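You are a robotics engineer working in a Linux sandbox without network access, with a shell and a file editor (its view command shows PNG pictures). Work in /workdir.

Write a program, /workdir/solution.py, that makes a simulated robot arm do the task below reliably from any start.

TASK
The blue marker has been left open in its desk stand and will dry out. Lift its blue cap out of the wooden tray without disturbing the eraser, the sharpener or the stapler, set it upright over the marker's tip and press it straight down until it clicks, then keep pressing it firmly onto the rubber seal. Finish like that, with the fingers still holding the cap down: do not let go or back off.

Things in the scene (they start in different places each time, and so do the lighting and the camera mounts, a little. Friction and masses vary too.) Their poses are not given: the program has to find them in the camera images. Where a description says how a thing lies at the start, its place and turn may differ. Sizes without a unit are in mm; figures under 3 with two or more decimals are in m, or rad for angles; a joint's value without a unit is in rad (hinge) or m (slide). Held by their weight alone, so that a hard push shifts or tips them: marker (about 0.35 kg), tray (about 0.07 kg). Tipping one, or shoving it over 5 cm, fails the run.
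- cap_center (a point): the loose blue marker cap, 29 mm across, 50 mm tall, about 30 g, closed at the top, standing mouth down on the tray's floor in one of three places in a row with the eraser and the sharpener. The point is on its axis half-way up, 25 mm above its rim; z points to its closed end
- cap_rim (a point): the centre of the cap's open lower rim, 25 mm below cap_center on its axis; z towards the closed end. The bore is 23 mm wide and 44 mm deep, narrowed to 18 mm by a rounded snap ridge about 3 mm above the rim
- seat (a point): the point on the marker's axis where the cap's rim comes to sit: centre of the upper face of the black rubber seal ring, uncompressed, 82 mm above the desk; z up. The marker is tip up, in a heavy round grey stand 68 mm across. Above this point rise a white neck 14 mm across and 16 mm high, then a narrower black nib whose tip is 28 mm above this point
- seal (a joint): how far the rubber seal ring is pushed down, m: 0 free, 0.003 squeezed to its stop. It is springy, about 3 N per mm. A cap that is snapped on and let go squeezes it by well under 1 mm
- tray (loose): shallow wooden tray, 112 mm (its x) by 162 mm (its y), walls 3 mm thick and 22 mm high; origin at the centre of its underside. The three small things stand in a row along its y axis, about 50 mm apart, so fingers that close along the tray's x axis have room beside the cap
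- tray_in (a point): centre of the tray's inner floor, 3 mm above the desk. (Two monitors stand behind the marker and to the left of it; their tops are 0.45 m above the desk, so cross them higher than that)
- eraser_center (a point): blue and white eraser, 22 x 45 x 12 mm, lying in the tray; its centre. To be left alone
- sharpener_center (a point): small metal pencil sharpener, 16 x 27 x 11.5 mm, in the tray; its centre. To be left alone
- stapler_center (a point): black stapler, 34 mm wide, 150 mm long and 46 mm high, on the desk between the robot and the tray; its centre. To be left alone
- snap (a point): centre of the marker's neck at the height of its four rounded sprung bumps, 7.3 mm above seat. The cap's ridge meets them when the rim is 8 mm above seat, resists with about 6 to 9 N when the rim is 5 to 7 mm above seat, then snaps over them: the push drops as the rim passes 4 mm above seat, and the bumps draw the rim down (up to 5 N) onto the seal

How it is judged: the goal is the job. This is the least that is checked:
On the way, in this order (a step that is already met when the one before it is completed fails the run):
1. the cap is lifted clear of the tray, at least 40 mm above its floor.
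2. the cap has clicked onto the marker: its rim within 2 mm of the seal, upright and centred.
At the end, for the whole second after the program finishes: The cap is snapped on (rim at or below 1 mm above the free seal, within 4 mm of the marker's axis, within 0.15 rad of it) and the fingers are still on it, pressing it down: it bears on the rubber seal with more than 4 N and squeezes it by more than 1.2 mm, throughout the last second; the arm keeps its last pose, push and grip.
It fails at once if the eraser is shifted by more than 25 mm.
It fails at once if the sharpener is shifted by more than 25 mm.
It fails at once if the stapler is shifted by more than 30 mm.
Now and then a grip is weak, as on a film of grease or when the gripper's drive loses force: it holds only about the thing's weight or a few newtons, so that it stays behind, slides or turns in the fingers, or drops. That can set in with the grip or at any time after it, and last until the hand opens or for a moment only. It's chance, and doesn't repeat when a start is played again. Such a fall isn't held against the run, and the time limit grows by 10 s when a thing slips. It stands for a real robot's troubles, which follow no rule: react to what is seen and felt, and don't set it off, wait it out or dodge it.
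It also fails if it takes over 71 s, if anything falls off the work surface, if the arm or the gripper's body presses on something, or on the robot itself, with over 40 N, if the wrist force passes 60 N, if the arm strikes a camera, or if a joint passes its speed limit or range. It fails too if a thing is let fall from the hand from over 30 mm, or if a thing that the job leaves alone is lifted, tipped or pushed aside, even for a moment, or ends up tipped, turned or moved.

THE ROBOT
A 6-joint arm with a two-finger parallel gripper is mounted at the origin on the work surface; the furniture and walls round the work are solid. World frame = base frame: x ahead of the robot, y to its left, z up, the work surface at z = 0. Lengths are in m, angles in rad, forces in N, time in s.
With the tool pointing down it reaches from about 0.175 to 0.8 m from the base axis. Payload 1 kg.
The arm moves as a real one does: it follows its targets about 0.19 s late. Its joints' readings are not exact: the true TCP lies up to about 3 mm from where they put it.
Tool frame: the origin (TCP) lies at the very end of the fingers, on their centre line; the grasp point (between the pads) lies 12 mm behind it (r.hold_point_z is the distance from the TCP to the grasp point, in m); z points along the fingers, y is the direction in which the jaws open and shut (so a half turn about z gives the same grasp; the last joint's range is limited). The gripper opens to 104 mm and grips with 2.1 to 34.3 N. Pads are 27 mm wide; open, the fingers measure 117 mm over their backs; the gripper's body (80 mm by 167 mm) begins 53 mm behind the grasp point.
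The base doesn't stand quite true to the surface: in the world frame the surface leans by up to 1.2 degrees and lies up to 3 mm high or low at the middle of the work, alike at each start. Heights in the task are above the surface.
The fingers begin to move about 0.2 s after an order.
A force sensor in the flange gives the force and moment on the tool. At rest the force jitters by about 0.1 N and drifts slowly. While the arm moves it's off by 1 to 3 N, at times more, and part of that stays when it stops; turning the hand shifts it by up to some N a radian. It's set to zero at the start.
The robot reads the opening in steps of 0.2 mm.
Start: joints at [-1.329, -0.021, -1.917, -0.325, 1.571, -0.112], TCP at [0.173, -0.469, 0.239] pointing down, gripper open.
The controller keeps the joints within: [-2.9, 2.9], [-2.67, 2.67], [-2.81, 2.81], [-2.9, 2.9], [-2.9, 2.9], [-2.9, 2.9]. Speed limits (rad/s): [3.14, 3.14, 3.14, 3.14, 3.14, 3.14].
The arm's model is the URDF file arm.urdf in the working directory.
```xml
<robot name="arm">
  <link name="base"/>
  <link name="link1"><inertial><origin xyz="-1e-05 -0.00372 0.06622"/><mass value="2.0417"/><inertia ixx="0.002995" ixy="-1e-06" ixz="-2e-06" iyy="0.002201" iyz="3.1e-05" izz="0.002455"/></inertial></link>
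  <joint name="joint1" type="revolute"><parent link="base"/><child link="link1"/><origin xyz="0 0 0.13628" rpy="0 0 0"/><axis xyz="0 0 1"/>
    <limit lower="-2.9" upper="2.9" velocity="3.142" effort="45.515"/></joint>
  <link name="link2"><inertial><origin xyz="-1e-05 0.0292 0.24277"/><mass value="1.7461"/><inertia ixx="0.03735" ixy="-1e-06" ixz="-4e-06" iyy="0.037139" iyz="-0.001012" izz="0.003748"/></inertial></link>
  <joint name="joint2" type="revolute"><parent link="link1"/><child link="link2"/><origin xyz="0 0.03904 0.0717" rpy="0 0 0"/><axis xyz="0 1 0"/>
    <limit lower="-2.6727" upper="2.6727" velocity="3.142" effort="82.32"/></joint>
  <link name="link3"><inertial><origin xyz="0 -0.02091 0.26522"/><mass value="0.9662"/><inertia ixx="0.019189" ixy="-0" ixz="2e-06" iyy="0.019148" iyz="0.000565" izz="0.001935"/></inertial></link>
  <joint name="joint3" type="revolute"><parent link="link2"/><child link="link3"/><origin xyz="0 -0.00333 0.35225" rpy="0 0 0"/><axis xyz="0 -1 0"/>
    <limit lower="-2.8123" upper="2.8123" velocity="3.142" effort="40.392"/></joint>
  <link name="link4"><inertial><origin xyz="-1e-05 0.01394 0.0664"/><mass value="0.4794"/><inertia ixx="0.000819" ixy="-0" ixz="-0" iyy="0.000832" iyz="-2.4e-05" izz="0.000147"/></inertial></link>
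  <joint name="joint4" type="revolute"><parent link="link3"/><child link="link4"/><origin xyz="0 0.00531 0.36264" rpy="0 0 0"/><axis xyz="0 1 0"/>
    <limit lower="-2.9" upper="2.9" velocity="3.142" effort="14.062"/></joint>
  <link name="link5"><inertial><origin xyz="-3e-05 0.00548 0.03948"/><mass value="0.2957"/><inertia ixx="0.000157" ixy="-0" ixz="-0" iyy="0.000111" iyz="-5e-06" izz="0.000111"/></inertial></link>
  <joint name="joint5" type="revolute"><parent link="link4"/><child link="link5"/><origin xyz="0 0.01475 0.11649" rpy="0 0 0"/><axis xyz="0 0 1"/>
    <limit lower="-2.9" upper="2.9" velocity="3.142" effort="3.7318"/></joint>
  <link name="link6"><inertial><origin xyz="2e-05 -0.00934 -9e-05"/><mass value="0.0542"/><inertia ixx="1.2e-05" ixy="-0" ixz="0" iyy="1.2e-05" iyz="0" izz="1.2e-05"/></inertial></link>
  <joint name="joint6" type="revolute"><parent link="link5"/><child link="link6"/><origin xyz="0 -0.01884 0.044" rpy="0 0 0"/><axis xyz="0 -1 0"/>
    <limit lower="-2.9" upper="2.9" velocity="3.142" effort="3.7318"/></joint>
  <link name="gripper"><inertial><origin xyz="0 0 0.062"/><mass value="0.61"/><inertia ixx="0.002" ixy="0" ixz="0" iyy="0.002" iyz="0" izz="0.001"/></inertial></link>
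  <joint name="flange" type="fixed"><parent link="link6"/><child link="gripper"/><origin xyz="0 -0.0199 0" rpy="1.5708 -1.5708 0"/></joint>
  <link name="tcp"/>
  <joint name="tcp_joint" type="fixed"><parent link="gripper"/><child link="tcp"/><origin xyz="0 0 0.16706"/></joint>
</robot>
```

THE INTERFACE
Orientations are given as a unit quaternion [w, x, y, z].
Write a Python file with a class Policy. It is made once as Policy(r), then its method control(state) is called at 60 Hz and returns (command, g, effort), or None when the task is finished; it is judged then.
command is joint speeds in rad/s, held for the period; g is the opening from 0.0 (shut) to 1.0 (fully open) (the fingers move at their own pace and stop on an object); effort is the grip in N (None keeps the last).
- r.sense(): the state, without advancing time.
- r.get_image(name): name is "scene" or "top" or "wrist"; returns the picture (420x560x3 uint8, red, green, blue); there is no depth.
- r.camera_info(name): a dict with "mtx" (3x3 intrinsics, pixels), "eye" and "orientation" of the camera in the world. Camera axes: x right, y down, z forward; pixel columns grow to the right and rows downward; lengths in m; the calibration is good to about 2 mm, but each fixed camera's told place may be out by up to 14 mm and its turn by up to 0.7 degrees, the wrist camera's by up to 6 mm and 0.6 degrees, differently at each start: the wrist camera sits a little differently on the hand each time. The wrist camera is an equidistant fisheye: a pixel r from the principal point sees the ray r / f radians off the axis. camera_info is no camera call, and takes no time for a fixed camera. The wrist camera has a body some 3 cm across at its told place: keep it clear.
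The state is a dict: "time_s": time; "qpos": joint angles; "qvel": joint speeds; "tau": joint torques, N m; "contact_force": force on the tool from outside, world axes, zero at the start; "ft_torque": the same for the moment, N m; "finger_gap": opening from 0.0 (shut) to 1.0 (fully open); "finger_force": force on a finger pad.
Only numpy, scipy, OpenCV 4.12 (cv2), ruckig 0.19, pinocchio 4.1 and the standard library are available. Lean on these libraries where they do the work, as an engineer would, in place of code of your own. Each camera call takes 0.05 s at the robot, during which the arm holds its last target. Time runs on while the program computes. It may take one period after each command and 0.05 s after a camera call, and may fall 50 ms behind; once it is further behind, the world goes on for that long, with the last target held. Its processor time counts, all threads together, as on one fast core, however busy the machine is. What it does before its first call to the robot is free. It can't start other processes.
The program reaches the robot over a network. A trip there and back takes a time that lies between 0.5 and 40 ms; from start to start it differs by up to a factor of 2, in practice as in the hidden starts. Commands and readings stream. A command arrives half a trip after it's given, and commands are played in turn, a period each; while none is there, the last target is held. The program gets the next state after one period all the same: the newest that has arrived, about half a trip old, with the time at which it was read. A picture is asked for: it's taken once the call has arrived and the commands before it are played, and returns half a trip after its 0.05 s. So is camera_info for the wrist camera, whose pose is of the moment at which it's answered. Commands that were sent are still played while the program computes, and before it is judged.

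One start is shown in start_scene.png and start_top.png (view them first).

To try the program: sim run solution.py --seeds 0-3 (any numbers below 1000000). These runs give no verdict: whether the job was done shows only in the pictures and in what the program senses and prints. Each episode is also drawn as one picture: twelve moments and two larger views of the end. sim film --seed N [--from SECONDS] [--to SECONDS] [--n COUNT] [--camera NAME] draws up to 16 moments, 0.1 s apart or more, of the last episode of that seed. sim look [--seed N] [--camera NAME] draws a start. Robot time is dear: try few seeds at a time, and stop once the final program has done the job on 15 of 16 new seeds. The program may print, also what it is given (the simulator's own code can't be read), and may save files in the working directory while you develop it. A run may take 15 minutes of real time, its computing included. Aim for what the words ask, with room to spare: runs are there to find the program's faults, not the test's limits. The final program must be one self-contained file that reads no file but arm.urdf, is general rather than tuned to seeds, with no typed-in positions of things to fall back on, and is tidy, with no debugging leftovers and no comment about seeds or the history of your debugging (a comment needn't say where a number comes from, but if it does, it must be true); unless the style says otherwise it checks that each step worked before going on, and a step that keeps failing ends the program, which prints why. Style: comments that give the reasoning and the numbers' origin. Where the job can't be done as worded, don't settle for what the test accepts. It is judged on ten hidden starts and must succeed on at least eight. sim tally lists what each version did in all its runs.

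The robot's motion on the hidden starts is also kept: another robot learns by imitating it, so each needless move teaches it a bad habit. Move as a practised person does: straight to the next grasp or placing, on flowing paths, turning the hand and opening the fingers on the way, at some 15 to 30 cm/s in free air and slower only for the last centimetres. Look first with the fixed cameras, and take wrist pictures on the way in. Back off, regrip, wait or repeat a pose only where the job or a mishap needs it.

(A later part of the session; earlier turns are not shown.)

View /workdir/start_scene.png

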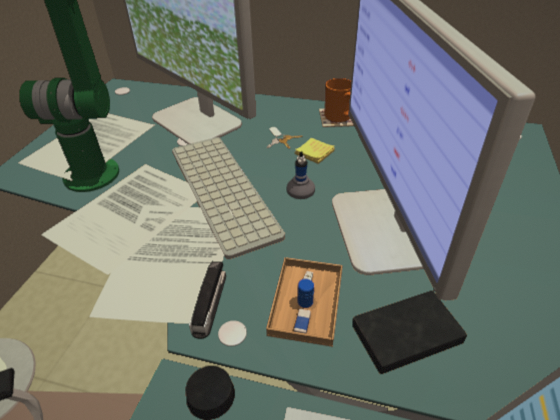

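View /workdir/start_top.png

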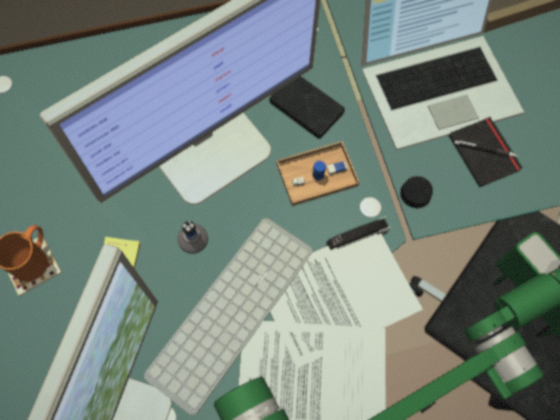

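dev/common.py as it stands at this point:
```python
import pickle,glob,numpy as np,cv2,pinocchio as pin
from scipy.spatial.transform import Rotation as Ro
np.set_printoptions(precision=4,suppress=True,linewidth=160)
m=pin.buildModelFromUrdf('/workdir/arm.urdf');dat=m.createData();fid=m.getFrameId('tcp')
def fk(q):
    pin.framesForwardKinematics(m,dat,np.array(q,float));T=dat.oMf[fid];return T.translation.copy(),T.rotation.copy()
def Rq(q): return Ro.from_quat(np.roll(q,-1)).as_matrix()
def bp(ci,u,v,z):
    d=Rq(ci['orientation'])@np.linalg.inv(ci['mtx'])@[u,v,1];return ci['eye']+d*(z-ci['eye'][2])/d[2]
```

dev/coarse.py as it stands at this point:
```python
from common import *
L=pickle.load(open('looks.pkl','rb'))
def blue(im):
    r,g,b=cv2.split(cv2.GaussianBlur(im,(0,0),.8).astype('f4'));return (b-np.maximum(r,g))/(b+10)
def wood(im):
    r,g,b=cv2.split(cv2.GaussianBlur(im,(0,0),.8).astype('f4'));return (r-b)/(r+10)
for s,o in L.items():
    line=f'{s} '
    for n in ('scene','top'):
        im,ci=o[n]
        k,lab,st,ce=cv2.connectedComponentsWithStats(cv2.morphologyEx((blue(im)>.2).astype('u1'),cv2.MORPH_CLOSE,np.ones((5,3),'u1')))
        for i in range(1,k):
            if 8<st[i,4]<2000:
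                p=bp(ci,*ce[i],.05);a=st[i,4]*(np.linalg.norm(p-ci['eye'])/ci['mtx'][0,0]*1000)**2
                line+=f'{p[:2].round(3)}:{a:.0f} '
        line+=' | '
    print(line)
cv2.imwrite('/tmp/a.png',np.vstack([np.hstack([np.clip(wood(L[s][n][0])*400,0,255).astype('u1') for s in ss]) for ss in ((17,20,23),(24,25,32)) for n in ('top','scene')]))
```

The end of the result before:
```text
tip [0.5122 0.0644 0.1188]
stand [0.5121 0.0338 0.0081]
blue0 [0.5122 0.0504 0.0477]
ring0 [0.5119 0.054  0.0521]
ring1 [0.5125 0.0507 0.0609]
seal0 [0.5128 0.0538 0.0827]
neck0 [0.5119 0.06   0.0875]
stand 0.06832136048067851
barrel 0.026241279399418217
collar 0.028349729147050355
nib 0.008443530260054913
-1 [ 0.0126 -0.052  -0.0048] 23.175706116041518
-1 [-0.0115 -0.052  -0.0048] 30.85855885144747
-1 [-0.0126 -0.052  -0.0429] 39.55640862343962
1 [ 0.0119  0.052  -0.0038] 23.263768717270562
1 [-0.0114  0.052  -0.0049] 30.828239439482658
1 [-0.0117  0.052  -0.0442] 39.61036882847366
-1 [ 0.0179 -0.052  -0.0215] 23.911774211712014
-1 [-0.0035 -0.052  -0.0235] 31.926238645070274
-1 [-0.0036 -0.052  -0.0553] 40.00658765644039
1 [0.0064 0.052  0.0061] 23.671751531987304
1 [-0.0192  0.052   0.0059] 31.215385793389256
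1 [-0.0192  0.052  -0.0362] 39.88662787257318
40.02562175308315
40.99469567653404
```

```bash
cd /workdir; cat > solution.py <<'E'
"""Put the blue cap on the marker and keep it pressed onto the seal.

The fixed cameras place the tray, the cap, the marker and the monitor behind it to
a couple of centimetres. Wrist pictures taken on the way in are then matched to edge
models of the fingers, the cap and the marker, in one filter that also learns how the
camera sits on the hand. The cap and the marker are measured by the same camera from
the same arm pose, so the errors of the mount and of the joint readings drop out of the
final alignment. That has to be good to 2 mm: an 18 mm ridge goes over a 14 mm neck.

The hand leans about its jaw axis. The marker can stand within a few centimetres of a
monitor, where an upright hand has no room, and the lean also lets the wrist camera
see under the cap.

Units are m, rad, N and s.
"""
from collections import namedtuple

import cv2
import numpy as np
import pinocchio as pin
import ruckig
from scipy.interpolate import CubicHermiteSpline
from scipy.ndimage import map_coordinates
from scipy.optimize import least_squares
from scipy.spatial.transform import Rotation

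cv2.setNumThreads(1)  # all threads' time is charged to the robot's clock

DT = 1 / 60
EX, EY, EZ = np.eye(3)

# Sizes given in the task.
START_JOINTS = np.array([-1.329, -0.021, -1.917, -0.325, 1.571, -0.112])
JOINT_LIMITS = np.array([2.9, 2.67, 2.81, 2.9, 2.9, 2.9])
FULL_OPENING = 0.104
PAD_HALF_WIDTH = 0.0135
BODY_HALF_X, BODY_HALF_Y, BODY_SETBACK = 0.040, 0.0835, 0.065
CAP_RADIUS, CAP_HEIGHT = 0.0145, 0.050
TRAY_SIZE, TRAY_WALL, TRAY_FLOOR = (0.112, 0.162), 0.022, 0.003
STAND_RADIUS, SEAT_HEIGHT, NIB_HEIGHT, SEAL_TRAVEL = 0.034, 0.082, 0.028, 0.003

# Shapes that the task doesn't give, fitted to wrist pictures.
SHAPE = dict(pad_x=0.0125, pad_z=-0.002, cap_r=0.0145, cap_rim_r=0.0145, cap_top_r=0.0135, cap_top_z=0.0495,
             stand_r=0.034, stand_z=0.001, barrel_r=0.013, barrel_z=0.040, band_lo=0.047, band_hi=0.052,
             collar_r=0.014, collar_z=0.076, neck_r=0.007, neck_z=0.082)
PICTURE_AGE = 0.05  # of a picture, when the call returns

LEAN = np.radians(30)


class Mishap(Exception):
    """A step didn't work; the cap has to be found and gripped afresh."""


class GiveUp(Exception):
    """The job can't go on."""


def heading(angle):
    return np.array([np.cos(angle), np.sin(angle), 0.0])


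def unit(v):
    return v / np.linalg.norm(v, axis=-1, keepdims=True)


def transform(pose, points):
    return points @ pose.rotation.T + pose.translation


# ---------------------------------------------------------------------------- pictures

def blueness(rgb):
    """Near 0.5 on the cap and the barrel, 0 on all that isn't blue; shadows barely change it."""
    r, g, b = np.moveaxis(rgb, -1, 0)
    return np.clip((b - np.maximum(r, g)) / (b + 10), 0, 0.4)


def warmth(rgb):
    """Near 0.5 on wood, 0 on grey, negative on the green desk."""
    return (rgb[..., 0] - rgb[..., 2]) / (rgb[..., 0] + 10)


def greyness(rgb):
    """Rises from the green desk to the grey stand."""
    return 1.5 * (rgb[..., 0] - rgb[..., 1]) / (rgb[..., 1] + 10)


def darkness(rgb):
    return -0.25 * np.log(rgb.mean(-1) + 10)


def lightness(rgb):
    return -darkness(rgb)


def camera_pose(info):
    return pin.SE3(Rotation.from_quat(np.roll(info["orientation"], -1)).as_matrix(), np.array(info["eye"]))


class FixedView:
    """A white-balanced picture from a fixed camera."""

    def __init__(self, image, info):
        rgb = cv2.GaussianBlur(image, (0, 0), 0.8).astype(np.float32)
        # The brightest things on the desk are paper and pale plastic, so they define white.
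        white = np.percentile(rgb[::3, ::3], 96, axis=(0, 1))
        self.rgb = rgb * (white.mean() / white).astype(np.float32)
        self.mtx, self.pose = np.array(info["mtx"]), camera_pose(info)

    def rays(self, pixels):
        pixels = np.asarray(pixels, float)
        homogeneous = np.concatenate([pixels, np.ones_like(pixels[..., :1])], -1)
        return unit(homogeneous @ np.linalg.inv(self.mtx).T @ self.pose.rotation.T)

    def on_level(self, pixels, height):
        rays, eye = self.rays(pixels), self.pose.translation
        return eye + rays * (height - eye[2]) / rays[..., 2:]

    def project(self, points):
        p = transform(self.pose.inverse(), points) @ self.mtx.T
        return p[..., :2] / p[..., 2:]


# ---------------------------------------------------------------------------- edge models

# A run of model edge points, their tangents, and the direction in which `cue` rises.
Edge = namedtuple("Edge", "points tangents rising cue")


def line(start, end, count, rising, cue):
    points = np.linspace(start, end, count)
    return Edge(points, np.tile(unit(points[-1] - points[0]), (count, 1)), np.tile(rising, (count, 1)), cue)


def arc(radius, height, middle, half_angle, count, rising, cue):
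    """Part of a circle about z, centred on the bearing `middle`."""
    angles = middle + np.linspace(-half_angle, half_angle, count)
    radial = np.c_[np.cos(angles), np.sin(angles), np.zeros(count)]
    return Edge(radius * radial + height * EZ, np.cross(EZ, radial), np.tile(rising, (count, 1)), cue)


def flanks(radius, low, high, eye, count, cue):
    """The two outlines of a cylinder about z, seen from `eye`."""
    bearing = np.arctan2(eye[1], eye[0])
    spread = np.arccos(min(radius / np.hypot(*eye[:2]), 1))
    sides = heading(bearing - spread), heading(bearing + spread)
    return [line(radius * s + low * EZ, radius * s + high * EZ, count, -s, cue) for s in sides]


def finger_edges(opening):
    """The end and the far side of each black pad, in the tool frame."""
    x, z = SHAPE["pad_x"], SHAPE["pad_z"]
    edges = []
    for y in (-opening / 2, opening / 2):
        edges.append(line([0.8 * x, y, z], [-0.8 * x, y, z], 10, -EZ, darkness))
        edges.append(line([-x, y, z - 0.003], [-x, y, z - 0.028], 10, EX, darkness))
    return edges


def cap_edges(eye):
    """The cap's outline, in a frame at the centre of its rim."""
    near = np.arctan2(eye[1], eye[0])
    return [arc(SHAPE["cap_rim_r"], 0, near, 1.2, 20, EZ, blueness),
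            arc(SHAPE["cap_top_r"], SHAPE["cap_top_z"], near + np.pi, 1.2, 16, -EZ, blueness),
            *flanks(SHAPE["cap_r"], 0.003, CAP_HEIGHT - 0.005, eye, 16, blueness)]


def marker_edges(eye):
    """The stand's foot and the bands of the barrel, in a frame on the desk under the marker."""
    near, s = np.arctan2(eye[1], eye[0]), SHAPE
    return [arc(s["stand_r"], s["stand_z"], near, 1.35, 30, EZ, greyness),
            arc(s["barrel_r"], s["barrel_z"], near, 1.0, 10, EZ, blueness),
            arc(s["barrel_r"], s["band_hi"], near, 1.0, 10, EZ, blueness),
            arc(s["collar_r"], s["collar_z"], near, 1.1, 14, -EZ, blueness),
            *flanks(s["barrel_r"], s["band_hi"] + 0.002, s["band_hi"] + 0.014, eye, 7, blueness),
            *flanks(s["collar_r"], s["collar_z"] - 0.003, s["collar_z"] + 0.004, eye, 6, darkness)]
E
cat > dev/vis_part.py <<'E'
E

```

```bash
cd /workdir; rm dev/vis_part.py; cat >> solution.py <<'E'


# ---------------------------------------------------------------------------- wrist camera

def edge_shift(rgb, edges, pixels, normals, reach):
    """The shift of a whole outline, within `reach` pixels, that lays most of it on edges."""
    size = 2 * reach + 1
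    corner = np.floor(pixels.min(0)).astype(int) - reach - 3
    extent = np.ceil(pixels.max(0)).astype(int) + reach + 4 - corner
    patch = cv2.getRectSubPix(rgb, tuple(extent), tuple(corner + (extent - 1) / 2))
    # Blurring leaves an outline a pixel or two of slack for a wrong scale or tilt.
    slopes = {cue: np.gradient(cv2.GaussianBlur(cue(patch), (0, 0), 1.3)) for cue in set(edges)}
    votes = np.zeros((size, size), np.float32)
    for cue, (u, v), (nu, nv) in zip(edges, np.rint(pixels).astype(int) - corner - reach, normals):
        down, across = (s[v:v + size, u:u + size] for s in slopes[cue])
        votes += np.clip(nu * across + nv * down, -0.01, 0.035)  # so no one strong edge wins
    return np.array(cv2.minMaxLoc(votes)[3], float) - reach


def edge_offsets(rgb, cues, pixels, normals, reach):
    """Distance along each normal to the picture's edge, in pixels; NaN where there's none."""
    step, skirt = 0.5, 5  # the picture's blur spreads an edge over about 5 steps each way
    along = np.arange(-int(reach / step) - skirt, int(reach / step) + skirt + 1) * step
    grid = pixels[:, None] + normals[:, None] * along[:, None]
    sideways = normals[:, None, ::-1] * [1, -1]
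    profiles = sum(cv2.remap(rgb, (grid + k * sideways).astype(np.float32), None, cv2.INTER_LINEAR)
                   for k in (-1, 0, 1)) / 3
    level = np.empty(profiles.shape[:2])
    for cue in set(cues):
        level[cues == cue] = cue(profiles[cues == cue])
    rise = (np.roll(level, -2, 1) - np.roll(level, 2, 1))[:, skirt:-skirt]
    best = np.argmax(rise * np.exp(-0.5 * (along[skirt:-skirt] / reach) ** 2), 1)
    rows = np.arange(len(pixels))
    # The cues aren't linear in colour, so they only pick the edge. Its exact place comes
    # from the share of the window round it that has the far side's colour.
    window = profiles[rows[:, None], best[:, None] + np.arange(2 * skirt + 1)]
    first, last = window[:, :2].mean(1), window[:, -2:].mean(1)
    contrast = np.sum((last - first) ** 2, 1)
    share = np.einsum("nkc,nc->nk", window - first[:, None], last - first) / (contrast[:, None] + 1e-6)
    offsets = along[best + skirt] + step * np.sum(0.5 - share, 1)
    return np.where((rise[rows, best] > 0.03) & (contrast > 10 ** 2), offsets, np.nan)


class Tracker:
    """An iterated Kalman filter over four poses, fed by edges in wrist pictures.

    "mount" is the camera in the tool frame, "hand" the tool in the world at the moment
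    of the picture, "marker" is in the world, and "cap" is in the world or, while it's
    held, in the tool frame. Each has six error states: a shift, and a turn about its own
    origin, both in its parent's axes.
    """

    STATES = {name: slice(6 * i, 6 * i + 6) for i, name in enumerate(("mount", "hand", "cap", "marker"))}

    def __init__(self, mtx, mount):
        self.mtx, self.poses, self.cov, self.held = mtx, {}, np.eye(24), False
        self.rgb, self.opening = None, FULL_OPENING
        self.place("mount", mount, [0.003] * 3 + [0.005] * 3)  # half the task's error bounds

    def place(self, name, pose, sigmas):
        """Forget what's known of a pose and start again from a guess."""
        states = self.STATES[name]
        self.poses[name] = pose
        self.cov[states, :] = self.cov[:, states] = 0
        self.cov[states, states] = np.diag(np.square(sigmas))

    def loosen(self, name, shift=(0, 0, 0), turn=(0, 0, 0)):
        """Allow for an unknown multiple (sigma 1) of a movement."""
        states, move = self.STATES[name], np.r_[shift, turn]
        self.cov[states, states] += np.outer(move, move)

    def grip(self, hand):
        """Move the cap into the tool frame. The flat pads centre it and square it up."""
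        cap, states = hand.inverse() * self.poses["cap"], self.STATES["cap"]
        axis = cap.rotation[:, 2]
        self.poses["cap"] = pin.SE3(pin.rpy.rotate("y", np.arctan2(axis[0], axis[2])), cap.translation * [1, 0, 1])
        change = np.eye(24)
        change[states, states] = np.diag([1, 0, 1, 0, 1, 0]) @ np.kron(np.eye(2), hand.rotation.T)
        self.cov = change @ self.cov @ change.T
        self.cov[states, states] += np.diag(np.square([3e-4, 3e-4, 3e-4, 0.003, 0.01, 0.003]))
        self.held = True

    def take(self, image, hand, velocity, opening):
        """Start on a new picture."""
        self.rgb, self.opening = image.astype(np.float32), opening
        self.place("hand", hand, [1.5e-4] * 3 + [3e-4] * 3)
        self.loosen("hand", 0.006 * velocity)  # the picture's moment is known to some ms

    def project(self, points):
        """Tool-frame points to pixels; the lens is an undistorted equidistant fisheye."""
        p = transform(self.poses["mount"].inverse(), points)
        return cv2.fisheye.distortPoints((p[:, :2] / np.maximum(p[:, 2:], 1e-3))[None], self.mtx, np.zeros(4))[0]

    def in_tool(self, name):
        if name == "fingers":
            return pin.SE3.Identity()
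        if name == "cap" and self.held:
            return self.poses["cap"]
        return self.poses["hand"].inverse() * self.poses[name]

    def hidden(self, name):
        """A mask of the pixels at which the hand, or what it holds, is in front of `name`."""
        mask = np.zeros(self.rgb.shape[:2], np.uint8)
        half = self.opening / 2
        # The gripper's body blocks all rays that lean over 39 degrees towards the fingers.
        eye = self.poses["mount"].translation
        shapes = [eye + [[-x, y, 1] for x in (np.tan(np.radians(39)), 3) for y in np.linspace(-2, 2, 9)]]
        if name != "fingers":
            shapes += [np.array([[x, side * (half + y), z] for x in (-PAD_HALF_WIDTH, PAD_HALF_WIDTH)
                                 for y, z in ((0, 0), (0.007, 0), (0, -0.06), (0.022, -0.06))]) for side in (-1, 1)]
        if name == "marker" and self.held:
            ends = [arc(CAP_RADIUS, z, 0, np.pi, 16, EZ, None).points for z in (0, CAP_HEIGHT)]
            shapes.append(transform(self.poses["cap"], np.vstack(ends)))
        for i, shape in enumerate(shapes):
            outline = np.rint(self.project(shape)).astype(np.int32)
            outline = cv2.convexHull(outline) if i else np.r_[outline[:9], outline[:8:-1]]
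            cv2.fillPoly(mask, [outline], 1)
            cv2.polylines(mask, [outline], True, 1, 5)
        return mask

    def outline(self, name):
        """The model's edge points that should show: points, tangents, rising, cues."""
        pose = self.in_tool(name)
        eye = pose.inverse().act(self.poses["mount"].translation)
        edges = finger_edges(self.opening) if name == "fingers" else {"cap": cap_edges, "marker": marker_edges}[name](eye)
        parts = [np.vstack(part) for part in zip(*(e[:3] for e in edges))]
        cues = np.array([e.cue for e in edges for _ in e.points])
        pixels = np.rint(self.project(transform(pose, parts[0]))).astype(int)
        mask = self.hidden(name)
        shown = np.all((pixels >= 5) & (pixels < np.array(mask.shape[::-1]) - 5), 1)
        shown[shown] = mask[pixels[shown, 1], pixels[shown, 0]] == 0
        return [part[shown] for part in (*parts, cues)]

    def linearise(self, name, points, tangents, rising):
        """The edge points' pixels, their normals, and how far each state moves them along those."""
        pose, tiny = self.in_tool(name), 1e-5
        points = transform(pose, points)
        pixels = self.project(points)
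        slope = np.stack([self.project(points + tiny * e) - pixels for e in np.eye(3)], -1) / tiny
        normals = unit(np.einsum("nij,nj->ni", slope, tangents @ pose.rotation.T))[:, ::-1] * [1, -1]
        pull = np.einsum("ni,nij->nj", normals, slope)
        sign = np.where(np.sum(pull * (rising @ pose.rotation.T), 1) < 0, -1, 1)[:, None]
        normals, pull = sign * normals, sign * pull
        jacobian = np.zeros((len(points), 24))

        def fill(body, sense):
            lever = points - self.poses[body].translation
            jacobian[:, self.STATES[body]] = sense * np.c_[pull, np.cross(lever, pull)]

        fill("mount", -1)
        if name == "marker" or (name == "cap" and not self.held):
            points, pull = transform(self.poses["hand"], points), pull @ self.poses["hand"].rotation.T
            fill("hand", -1)
        if name != "fingers":
            fill(name, 1)
        return pixels, normals, jacobian

    def measure(self, name, reach=None):
        """Fit one model to the picture. Returns whether it was seen; if not, nothing changes."""
        *model, cues = self.outline(name)
        if len(cues) < 20:
            return False
        pixels, normals, jacobian = self.linearise(name, *model)
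        if reach is None:
            reach = int(np.clip(3.5 * np.sqrt(np.max(np.sum(jacobian @ self.cov * jacobian, 1))), 4, 60))
        shift = edge_shift(self.rgb, cues, pixels, normals, reach)
        before, information, error = dict(self.poses), np.linalg.inv(self.cov), np.zeros(24)
        for search, scale in ((4, 2.0), (3, 1.0), (2, 0.6), (2, 0.5)):
            offsets = edge_offsets(self.rgb, cues, pixels + shift, normals, search)
            found = np.isfinite(offsets)
            offsets = np.nan_to_num(offsets)
            # Cauchy weights. Neighbouring points share their errors, so each counts as if
            # it were good to 0.7 pixels only.
            weights = found / (1 + (offsets / scale) ** 2) / 0.7 ** 2
            posterior = information + jacobian.T * weights @ jacobian
            error += np.linalg.solve(posterior, jacobian.T * weights @ (offsets + normals @ shift) - information @ error)
            for body, pose in before.items():
                move = error[self.STATES[body]]
                self.poses[body] = pin.SE3(pin.exp3(move[3:]) @ pose.rotation, pose.translation + move[:3])
            if shift.any():  # other points may show at the place where it was found
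                *model, cues = self.outline(name)
                if len(cues) < 20:
                    break
                found, offsets, shift = None, None, np.zeros(2)
            pixels, normals, jacobian = self.linearise(name, *model)
        self.fit = 0 if len(cues) < 20 else np.mean(found & (np.abs(offsets) < 0.8))
        if self.fit < 0.55:
            self.poses = before
            return False
        self.cov = np.linalg.inv(posterior)
        return True
E
cat > dev/t1.py <<'E'
import sys,time;sys.path.insert(0,'/workdir')
from common import *
import solution as S
from scipy.interpolate import CubicHermiteSpline as H
def se(q): p,R=fk(q);return pin.SE3(R,p)
def draw(T,names,k=4,box=(100,360,190,450)):
    im=cv2.resize(T.rgb.astype('u1'),None,fx=k,fy=k,interpolation=cv2.INTER_CUBIC)
    im=(255*(im/255.)**.7).astype('u1')
    for n in names:
        *mo,cu=T.outline(n)
        if len(cu)==0: continue
        px,no,J=T.linearise(n,*mo);o=S.edge_offsets(T.rgb,cu,px,no,2)
        for p,nn,oo in zip(px,no,o):
            cv2.circle(im,tuple(np.rint((p+.5)*k-.5).astype(int)),2,(255,0,0),-1)
            if np.isfinite(oo): cv2.circle(im,tuple(np.rint((p+nn*oo+.5)*k-.5).astype(int)),1,(0,255,0),-1)
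    return im[box[0]*k:box[1]*k,box[2]*k:box[3]*k]
if __name__=='__main__':
  d=pickle.load(open(glob.glob('d/p2*')[0],'rb'))
  W=[p for p in d['pics'] if p['n']=='wrist'];ci=W[0]['ci']
  T=S.Tracker(ci['mtx'],se(W[0]['after']['qpos']).inverse()*S.camera_pose(ci))
  T.place('cap',pin.SE3(np.eye(3),np.array([.59,-.28,.003])),[.012,.012,.005,.012,.012,.01])
  T.place('marker',pin.SE3(np.eye(3),np.array([.50,.05,0.])),[.012,.012,.005,.012,.012,.01])
  I=[]
  for i,p in enumerate(W):
    b,a=p['before'],p['after'];h=H([b['time_s'],a['time_s']],[b['qpos'],a['qpos']],[b['qvel'],a['qvel']]);t=a['time_s']-float(sys.argv[1])
    T.take(p['im'],se(h(t)),(fk(a['qpos'])[0]-fk(b['qpos'])[0])/.058,b['finger_gap']*.104)
    names=['fingers']+([] if i==0 else ['cap'] if i<9 else ['marker'])
    for n in names:
        t0=time.time();ok=T.measure(n);b_=n if n!='fingers' else 'mount'
        print(i,n,ok,round(T.fit,2),round((time.time()-t0)*1e3),T.poses[b_].translation*1e3,np.degrees(T.poses[b_].rotation[:2,2]),np.sqrt(np.diag(T.cov)[T.STATES[b_]])*1e3,(T.poses['hand'].translation-fk(h(t))[0])*1e3)
    if i in(1,6,7,11,12,17): I.append(draw(T,names,3))
  cv2.imwrite('/tmp/a.png',np.vstack([np.hstack(I[:3]),np.hstack(I[3:])])[...,::-1])
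E
cd dev; python t1.py .05
```

View /tmp/a.png

```text
0 fingers True 1.0 12 [  75.5146  -20.0641 -146.8972] [-15.7755   0.1261] [0.636  0.7719 0.4658 3.7206 4.679  3.3798] [0. 0. 0.]
1 fingers True 1.0 4 [  75.4624  -20.0674 -146.8216] [-15.7783   0.134 ] [0.6139 0.6484 0.4292 3.1864 4.5816 2.9547] [0. 0. 0.]
1 cap True 0.99 6 [ 597.9041 -283.4004   -2.8143] [ 0.1043 -0.2702] [ 0.5941  1.3829  1.2812 10.7402  6.7718 10.    ] [-0.0012  0.0005  0.0052]
2 fingers True 1.0 5 [  75.4189  -20.0614 -146.7999] [-15.7708   0.136 ] [0.5892 0.5948 0.403  2.8983 4.4189 2.755 ] [0. 0. 0.]
2 cap True 0.99 4 [ 597.8653 -283.3798   -2.8275] [ 0.1703 -0.4106] [0.5286 1.1961 1.0234 9.9502 5.3486 9.9998] [-0.0023  0.0007  0.0044]
3 fingers True 1.0 3 [  75.3018  -20.1084 -146.8275] [-15.7352   0.1527] [0.572  0.5608 0.3853 2.7158 4.305  2.6077] [0. 0. 0.]
3 cap True 0.99 5 [ 597.8044 -283.4569   -2.7244] [ 0.2043 -0.4374] [0.4793 1.084  0.8991 9.3464 4.5822 9.9997] [-0.0042  0.0167 -0.1364]
4 fingers True 1.0 3 [  75.2537  -20.1455 -146.8601] [-15.7236   0.1633] [0.5547 0.533  0.3707 2.5645 4.1883 2.492 ] [0. 0. 0.]
4 cap True 0.91 5 [ 597.7794 -283.5969   -2.3612] [ 0.2493 -0.5636] [0.416  0.9393 0.8072 8.7772 4.0042 9.9995] [ 0.0586  0.2107 -0.7533]
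5 fingers True 1.0 3 [  75.2758  -20.199  -146.8922] [-15.7436   0.1757] [0.5132 0.496  0.3467 2.3524 3.8815 2.3779] [0. 0. 0.]
5 cap True 0.97 6 [ 597.592  -283.664    -1.5924] [ 0.3592 -0.843 ] [0.3306 0.7405 0.6974 8.1346 3.5125 9.9986] [ 0.0541  0.3033 -1.0973]
6 fingers True 1.0 3 [  75.4781  -20.3405 -146.7397] [-15.8252   0.2326] [0.4339 0.4365 0.2996 2.0081 3.2631 2.2262] [0. 0. 0.]
6 cap True 1.0 5 [ 597.4339 -283.5248   -0.0302] [ 0.4853 -1.4507] [0.2601 0.5769 0.4698 7.1387 3.1181 9.9943] [ 0.0921 -0.0882 -0.1568]
7 fingers False 0.5 5 [  76.1137  -20.581  -146.2921] [-16.1074   0.314 ] [0.3271 0.39   0.2389 1.7221 2.3848 2.1484] [0. 0. 0.]
7 cap True 0.78 5 [ 597.6003 -284.2206    0.885 ] [ 0.5731 -2.1362] [0.2537 0.5507 0.4158 6.1883 2.9279 9.9841] [-0.0682  0.2804  0.1447]
8 fingers False 0.5 4 [  76.2183  -20.4264 -146.2652] [-16.1345   0.2713] [0.3223 0.3606 0.2366 1.684  2.3459 1.8407] [0. 0. 0.]
8 cap True 0.99 5 [ 597.5903 -284.3071    0.9993] [ 0.5699 -2.2661] [0.2491 0.5371 0.3987 5.3522 2.7257 9.977 ] [-0.5689  1.6823  0.064 ]
9 fingers False 0.42 4 [  76.1798  -20.5251 -146.2665] [-16.1306   0.2975] [0.3155 0.333  0.2321 1.6331 2.2848 1.5972] [0. 0. 0.]
9 marker True 0.8 6 [505.3345  69.8455   4.2803] [-0.17    0.0886] [ 0.9605  2.7835  1.8854 11.5431  7.793  10.    ] [ 0.0804 -0.2908 -0.0047]
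10 fingers False 0.5 3 [  76.1363  -20.539  -146.2875] [-16.1126   0.3019] [0.3141 0.3323 0.2314 1.6282 2.2731 1.5959] [0. 0. 0.]
10 marker True 0.86 6 [505.7653  69.8842   4.0759] [-0.1026  0.1847] [0.6803 1.7573 1.4423 9.6268 5.0237 9.9999] [-0.1599  0.3493  0.0013]
11 fingers False 0.5 3 [  76.1829  -20.3771 -146.3034] [-16.1194   0.2525] [0.3018 0.2912 0.2274 1.4884 2.2078 1.3987] [0. 0. 0.]
11 marker True 0.86 6 [506.2794  68.5435   4.6468] [-0.0534 -0.2062] [0.4385 0.8635 1.2197 7.8236 3.6835 9.9985] [-0.0413  0.0041  0.017 ]
12 fingers False 0.5 4 [  76.1232  -20.2842 -146.3641] [-16.0877   0.223 ] [0.2899 0.2584 0.222  1.3794 2.1311 1.2445] [0. 0. 0.]
12 marker True 0.84 5 [506.3703  68.1181   5.2402] [ 0.0658 -0.7654] [0.3367 0.5137 0.8686 5.3706 2.8364 9.9924] [-0.0307  0.0109  0.0454]
13 fingers False 0.5 4 [  75.982   -20.2165 -146.4663] [-16.0234   0.2009] [0.2787 0.2054 0.2151 1.2105 2.0473 1.0103] [0. 0. 0.]
13 marker True 0.84 6 [506.339   68.1466   5.1865] [ 0.1083 -0.875 ] [0.3029 0.4573 0.7883 4.7484 2.4284 9.989 ] [-0.0021  0.0026  0.0294]
14 fingers False 0.0 3 [  75.9304  -20.2095 -146.4992] [-16.0014   0.1982] [0.2734 0.1905 0.2122 1.1664 2.0066 0.945 ] [0. 0. 0.]
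14 marker True 0.83 6 [506.3103  68.2189   5.0396] [ 0.1352 -0.9016] [0.2839 0.4406 0.7391 4.4119 2.1828 9.9871] [-0.0077 -0.0221  0.2123]
15 fingers True 1.0 3 [  75.9327  -20.204  -146.5657] [-15.9839   0.194 ] [0.266  0.1804 0.2004 1.0966 1.9678 0.888 ] [0. 0. 0.]
15 marker True 0.81 6 [506.2652  68.1715   4.9143] [ 0.152  -0.8757] [0.2534 0.4198 0.6938 4.1367 1.9568 9.986 ] [0.0401 0.004  0.3161]
16 fingers True 1.0 4 [  75.9353  -20.2266 -146.6256] [-15.9696   0.1998] [0.258  0.1713 0.1908 1.0261 1.9187 0.8537] [0. 0. 0.]
16 marker True 0.79 6 [506.2126  68.0386   4.7439] [ 0.162 -0.809] [0.2252 0.387  0.6251 3.7672 1.7725 9.9856] [0.0541 0.0417 0.1622]
17 fingers True 1.0 4 [  75.8907  -20.2539 -146.6947] [-15.9378   0.2079] [0.2361 0.1629 0.1755 0.9543 1.7561 0.8284] [0. 0. 0.]
17 marker True 0.79 6 [506.1648  67.9206   4.5523] [ 0.1674 -0.7375] [0.2036 0.3549 0.5407 3.3598 1.6267 9.9852] [0.0611 0.0533 0.0327]
```

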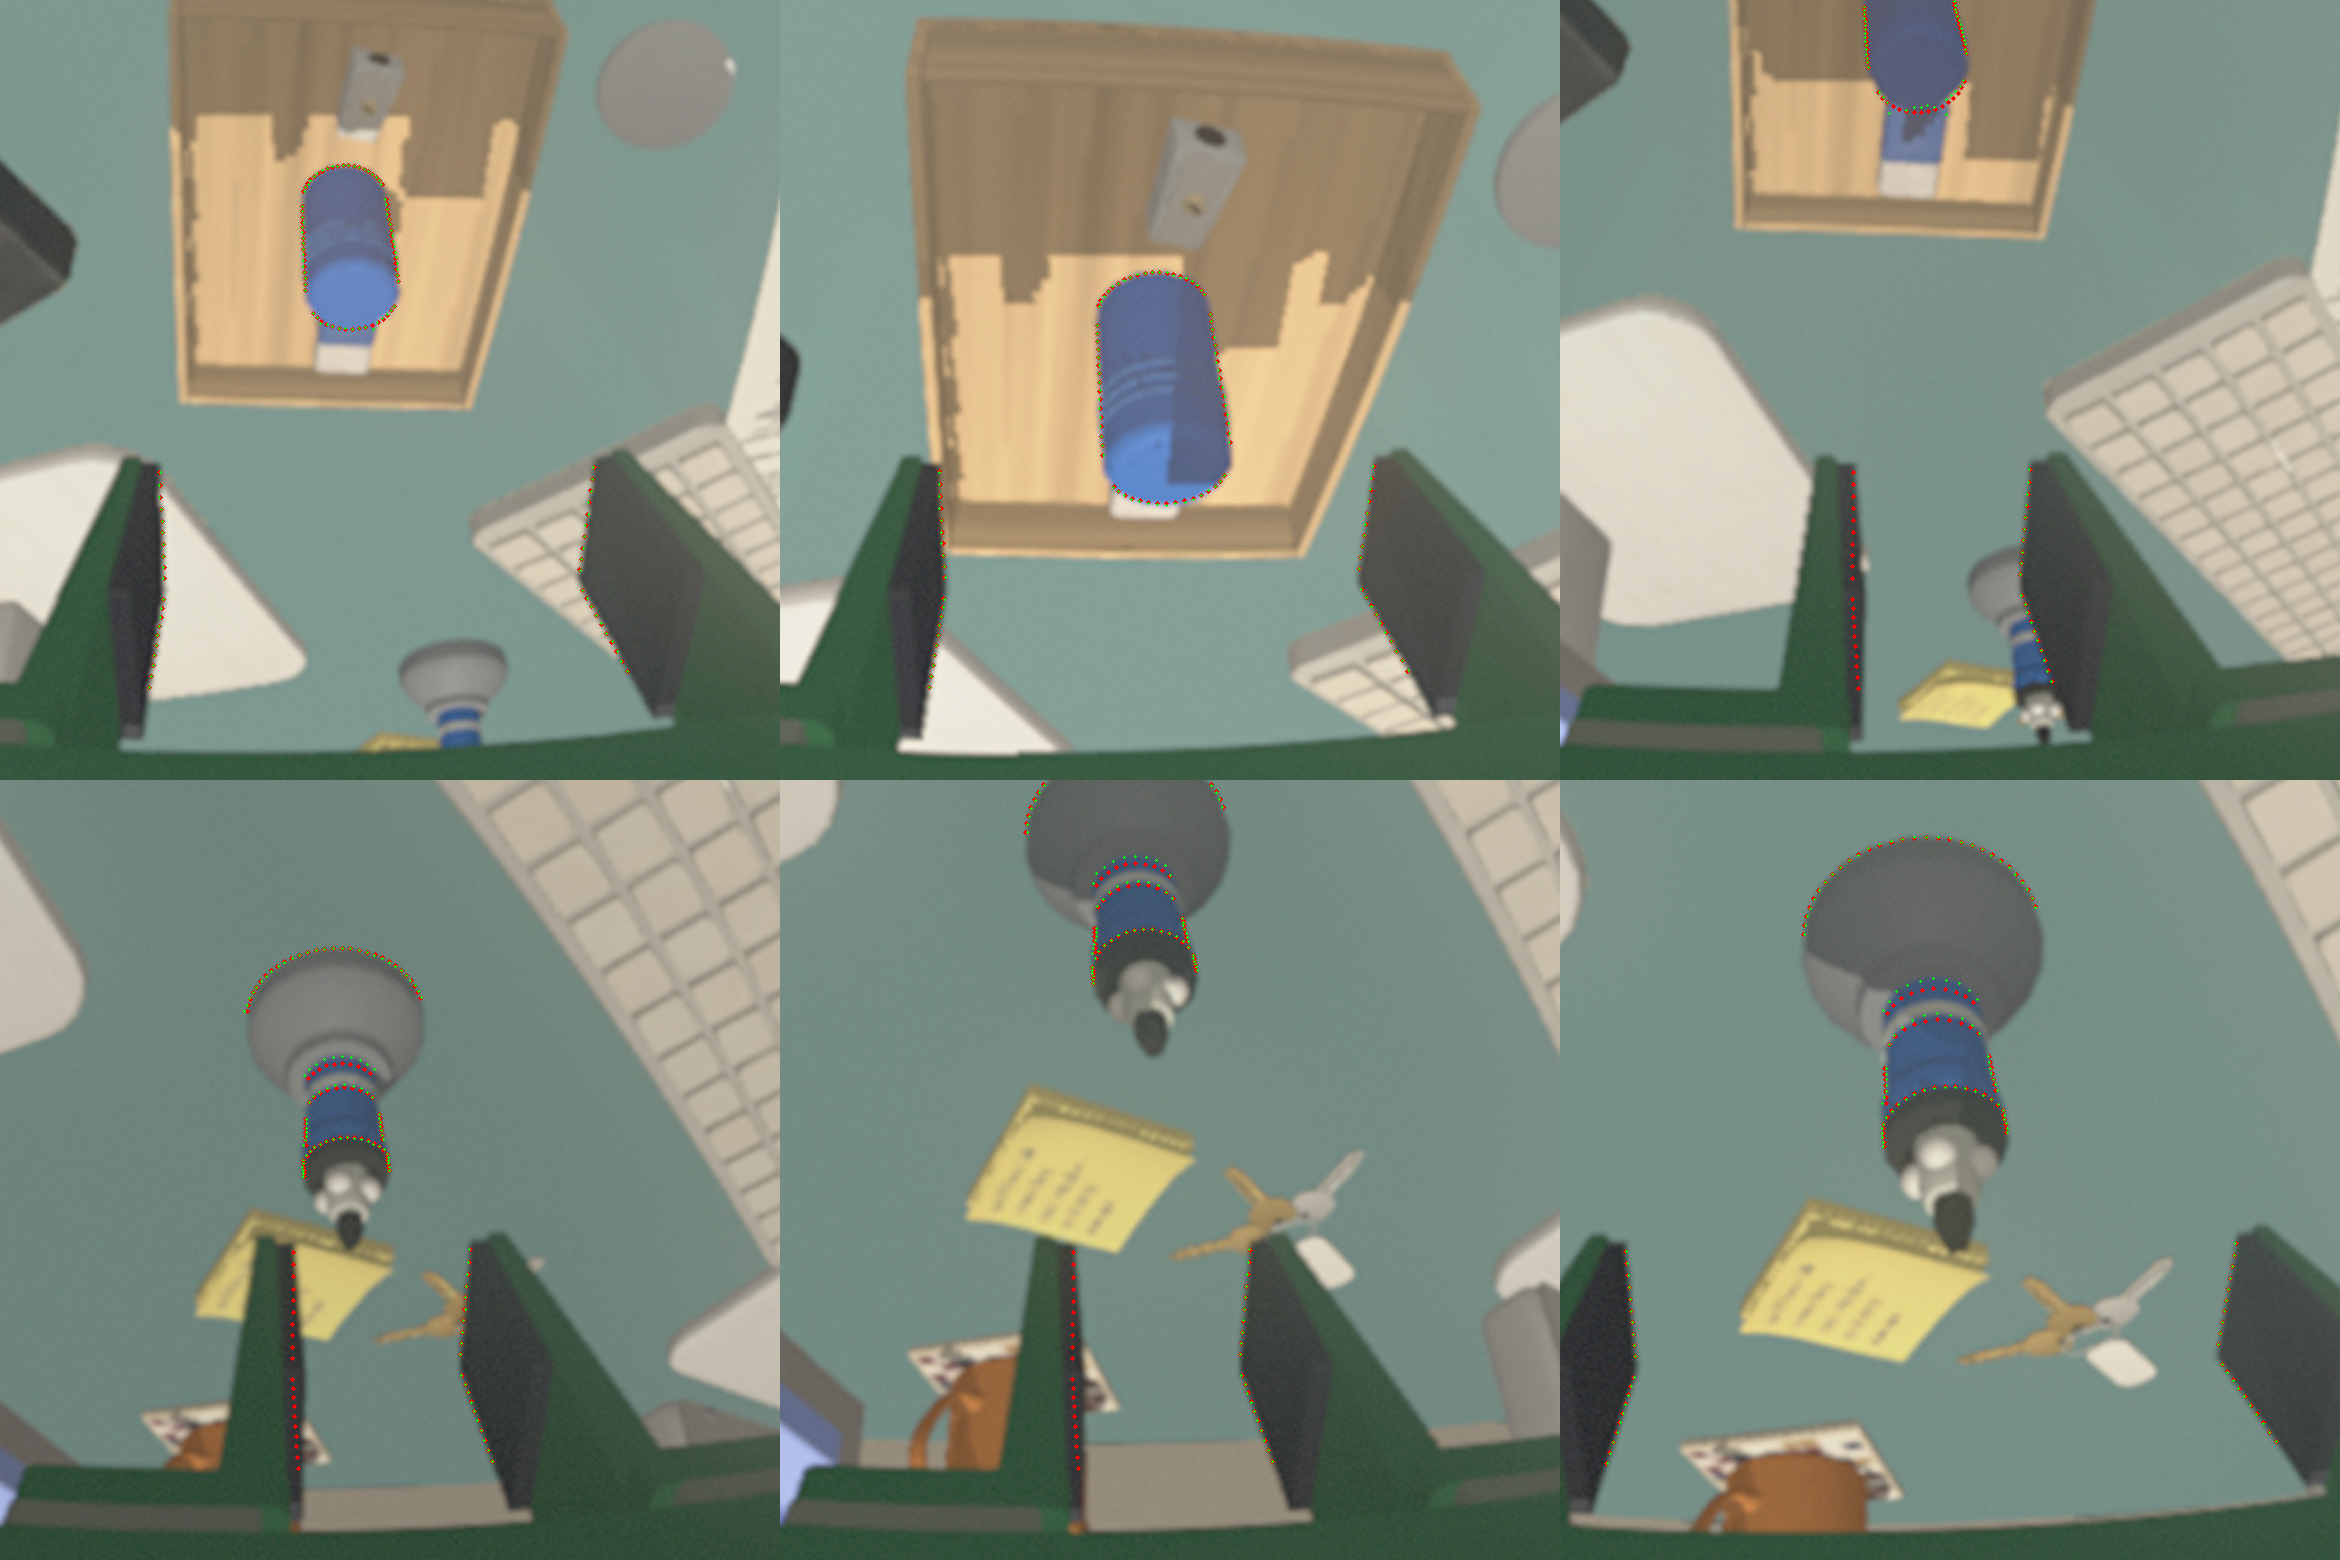

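```bash
cd /workdir; python - <<'E'
s=open('solution.py').read()
s=s.replace("barrel_z=0.040","barrel_z=0.037").replace("neck_r=0.007, neck_z=0.082","nib_r=0.0042, nib_z=0.098")
s=s.replace("""eye, 6, darkness)]""","""eye, 6, darkness),
            arc(s["nib_r"], s["nib_z"], near, 1.0, 5, EZ, darkness),
            *flanks(s["nib_r"], s["nib_z"] + 0.001, s["nib_z"] + 0.004, eye, 3, darkness)]""")
open('solution.py','w').write(s)
E
cd dev; cat > ba.py <<'E'
from t1 import *
from scipy.optimize import least_squares
from scipy.sparse import lil_matrix
def model(name,eye,op):
    e=S.finger_edges(op) if name=='fingers' else (S.marker_edges if name=='marker' else S.cap_edges)(eye)
    return [np.vstack(p) for p in zip(*(x[:3] for x in e))],np.array([x.cue for x in e for _ in x.points]),np.concatenate([[i]*len(x.points) for i,x in enumerate(e)])
def grab(T,name,h,ta):
    eye=T.in_tool(name).inverse().act(T.poses['mount'].translation)
    mo,cu,ids=model(name,eye,T.opening);vis=T.outline(name)[0]
    sh=np.array([np.any(np.all(vis==p,1)) for p in mo[0]])
    px,no,_=T.linearise(name,*[x[sh] for x in mo]);o=S.edge_offsets(T.rgb,cu[sh],px,no,2);g=np.isfinite(o)
    return dict(name='held' if name=='cap' and T.held else name,eye=eye,op=T.opening,idx=np.where(sh)[0][g],px=(px+no*o[:,None])[g],no=no[g],h=h,ta=ta,ids=ids[sh][g])
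def solve(eps,free,K,mount0,age0=.045,fitf=False):
    # eps: list of (obs, poses)
    keys=list(free);s0=np.array([S.SHAPE[k] for k in keys]);n0=len(keys)+4;B=['mount','cap','held','marker']
    def mv(P,e): return pin.SE3(pin.exp3(e[3:])@P.rotation,P.translation+e[:3])
    def rep(g,e,obs,poses,split=False):
        for k,v in zip(keys,s0+g[:len(keys)]): S.SHAPE[k]=v
        age=age0+g[-1]*10;Kk=K.copy();Kk[[0,1],[0,1]]+=g[-2]*1e3;Kk[:2,2]+=g[-4:-2]*1e3
        P={b:mv(poses[b],e[6*i:6*i+6]) for i,b in enumerate(B) if b in poses};out=[]
        for o in obs:
            n=o['name'];X=model('cap' if n=='held' else n,o['eye'],o['op'])[0][0][o['idx']]
            T=P['mount'].inverse()
            if n=='held':T=T*P[n]
            elif n!='fingers':T=T*se(o['h'](o['ta']-age)).inverse()*P[n]
            p=S.transform(T,X);u=cv2.fisheye.distortPoints((p[:,:2]/p[:,2:])[None],Kk,np.zeros(4))[0]
            out.append(np.sum((o['px']-u)*o['no'],1))
        if split: return out,P
        dm=np.r_[(P['mount'].translation-mount0.translation)/.003,pin.log3(P['mount'].rotation@mount0.rotation.T)/.005]
        hp=[P['held'].translation[1]/3e-4] if 'held' in P else []
        return np.r_[np.concatenate(out),dm*.7,e[6:]/.05,hp]
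    def un(x,i): return x[:n0],x[n0+24*i:n0+24*i+24]
    pr=np.r_[np.ones(len(keys))*100,np.ones(3)*(200 if fitf else 1e6),10]
    f=lambda x:np.r_[np.concatenate([rep(*un(x,i),*ep) for i,ep in enumerate(eps)]),x[:n0]*pr]
    x=np.zeros(n0+24*len(eps));sp=lil_matrix((len(f(x)),len(x)));sp[:,:n0]=1;r=0
    for i,ep in enumerate(eps):
        n=len(rep(*un(x,i),*ep));sp[r:r+n,n0+24*i:n0+24*i+24]=1;r+=n
    from scipy.optimize._numdiff import approx_derivative
    for it in range(5):
        r=f(x);J=approx_derivative(f,x,'2-point',abs_step=1e-7,sparsity=sp).toarray();w=1/(1+(r/.5)**2);w[-n0:]=1
        A=J.T*w@J+np.eye(len(x))*1e-3;x-=np.linalg.solve(A,J.T*w@r)
    sd=np.sqrt(np.diag(np.linalg.inv(A)))*.5
    print({k:(round(v,5),round(d*1e3,2)) for k,v,d in zip(keys,(s0+x[:len(keys)]).tolist(),sd.tolist())},'age',age0+x[n0-1]*10,'K',x[n0-4:n0-1]*1e3)
    st={}
    for i,ep in enumerate(eps):
        out,P=rep(*un(x,i),*ep,True)
        print(i,'mount',(P['mount'].translation-mount0.translation)*1e3,np.degrees(pin.log3(P['mount'].rotation@mount0.rotation.T)))
        for b in B[1:]:
            if b in P: print('   ',b,P[b].translation*1e3,np.degrees(P[b].rotation[:2,2]),'filter diff',un(x,i)[1][6*B.index(b):][:3]*1e3)
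        print('   ',[(o['name'][0],round(float(np.median(abs(r))),2)) for o,r in zip(ep[0],out)])
        for o,r in zip(ep[0],out):
            for k,v in zip(o['ids'],r): st.setdefault((o['name'],int(k)),[]).append(v)
    for k in sorted(st): print(k,len(st[k]),np.round([np.median(st[k]),1.48*np.median(abs(st[k]-np.median(st[k])))],2))
if __name__=='__main__':
  d=pickle.load(open(glob.glob('d/p2*')[0],'rb'))
  W=[p for p in d['pics'] if p['n']=='wrist'];ci=W[0]['ci'];m0=se(W[0]['after']['qpos']).inverse()*S.camera_pose(ci)
  T=S.Tracker(ci['mtx'],m0)
  T.place('cap',pin.SE3(np.eye(3),np.array([.59,-.28,.003])),[.012,.012,.005,.012,.012,.01])
  T.place('marker',pin.SE3(np.eye(3),np.array([.50,.05,0.])),[.012,.012,.005,.012,.012,.01]);obs=[]
  for i,p in enumerate(W):
    b,a=p['before'],p['after'];h=H([b['time_s'],a['time_s']],[b['qpos'],a['qpos']],[b['qvel'],a['qvel']]);t=a['time_s']-.042
    T.take(p['im'],se(h(t)),(fk(a['qpos'])[0]-fk(b['qpos'])[0])/.058,b['finger_gap']*.104)
    for n in ['fingers']*(i in(0,1,6,17))+([] if i==0 else ['cap'] if i<9 else ['marker']):
        if T.measure(n): obs.append(grab(T,n,h,a['time_s']))
  free=[k for k in S.SHAPE if k not in('stand_z','cap_r','stand_r')]
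  solve([(obs,T.poses)],free,ci['mtx'],m0)
E
python ba.py
```

```text
{'pad_x': (0.01416, 1.92), 'pad_z': (-0.00198, 1.95), 'cap_rim_r': (0.01414, 0.17), 'cap_top_r': (0.01285, 0.19), 'cap_top_z': (0.04852, 0.29), 'barrel_r': (0.01283, 0.05), 'barrel_z': (0.03646, 0.21), 'band_lo': (0.047, 5.0), 'band_hi': (0.05179, 0.24), 'collar_r': (0.01401, 0.05), 'collar_z': (0.07822, 0.3), 'nib_r': (0.00405, 0.06), 'nib_z': (0.10023, 0.33)} age 0.05022021308262556 K [-0.  0.  0.]
0 mount [0.1514 3.7611 0.2833] [-0.3276  0.1158  0.1345]
    cap [ 598.0583 -287.9088    5.3129] [ 0.4731 -0.4044] filter diff [ 0.291  -2.1221  4.5067]
    marker [505.8292  68.9931   5.0978] [ 0.4881 -1.8487] filter diff [-0.4186  2.0082  0.0639]
    [('f', 0.13), ('f', 0.2), ('c', 0.2), ('c', 0.2), ('c', 0.22), ('c', 0.27), ('c', 0.19), ('f', 0.14), ('c', 0.25), ('c', 0.23), ('c', 0.33), ('m', 0.17), ('m', 0.16), ('m', 0.14), ('m', 0.13), ('m', 0.13), ('m', 0.13), ('m', 0.14), ('m', 0.16), ('f', 0.14), ('m', 0.18)]
('cap', 0) 160 [-0.04  0.26]
('cap', 1) 127 [-0.03  0.33]
('cap', 2) 128 [0.36 0.34]
('cap', 3) 128 [0.29 0.18]
('fingers', 0) 40 [-0.09  0.28]
('fingers', 1) 40 [0.11 0.16]
('fingers', 2) 40 [-0.03  0.14]
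('fingers', 3) 40 [-0.03  0.17]
('marker', 0) 265 [0.02 0.14]
('marker', 1) 89 [-0.03  0.2 ]
('marker', 2) 88 [0.03 0.36]
('marker', 3) 121 [0.   0.21]
('marker', 4) 56 [-0.03  0.33]
('marker', 5) 63 [0.14 0.41]
('marker', 6) 48 [0.06 0.16]
('marker', 7) 54 [-0.01  0.12]
('marker', 8) 45 [0.05 0.27]
('marker', 9) 27 [0.11 0.34]
('marker', 10) 27 [0.07 0.34]
```

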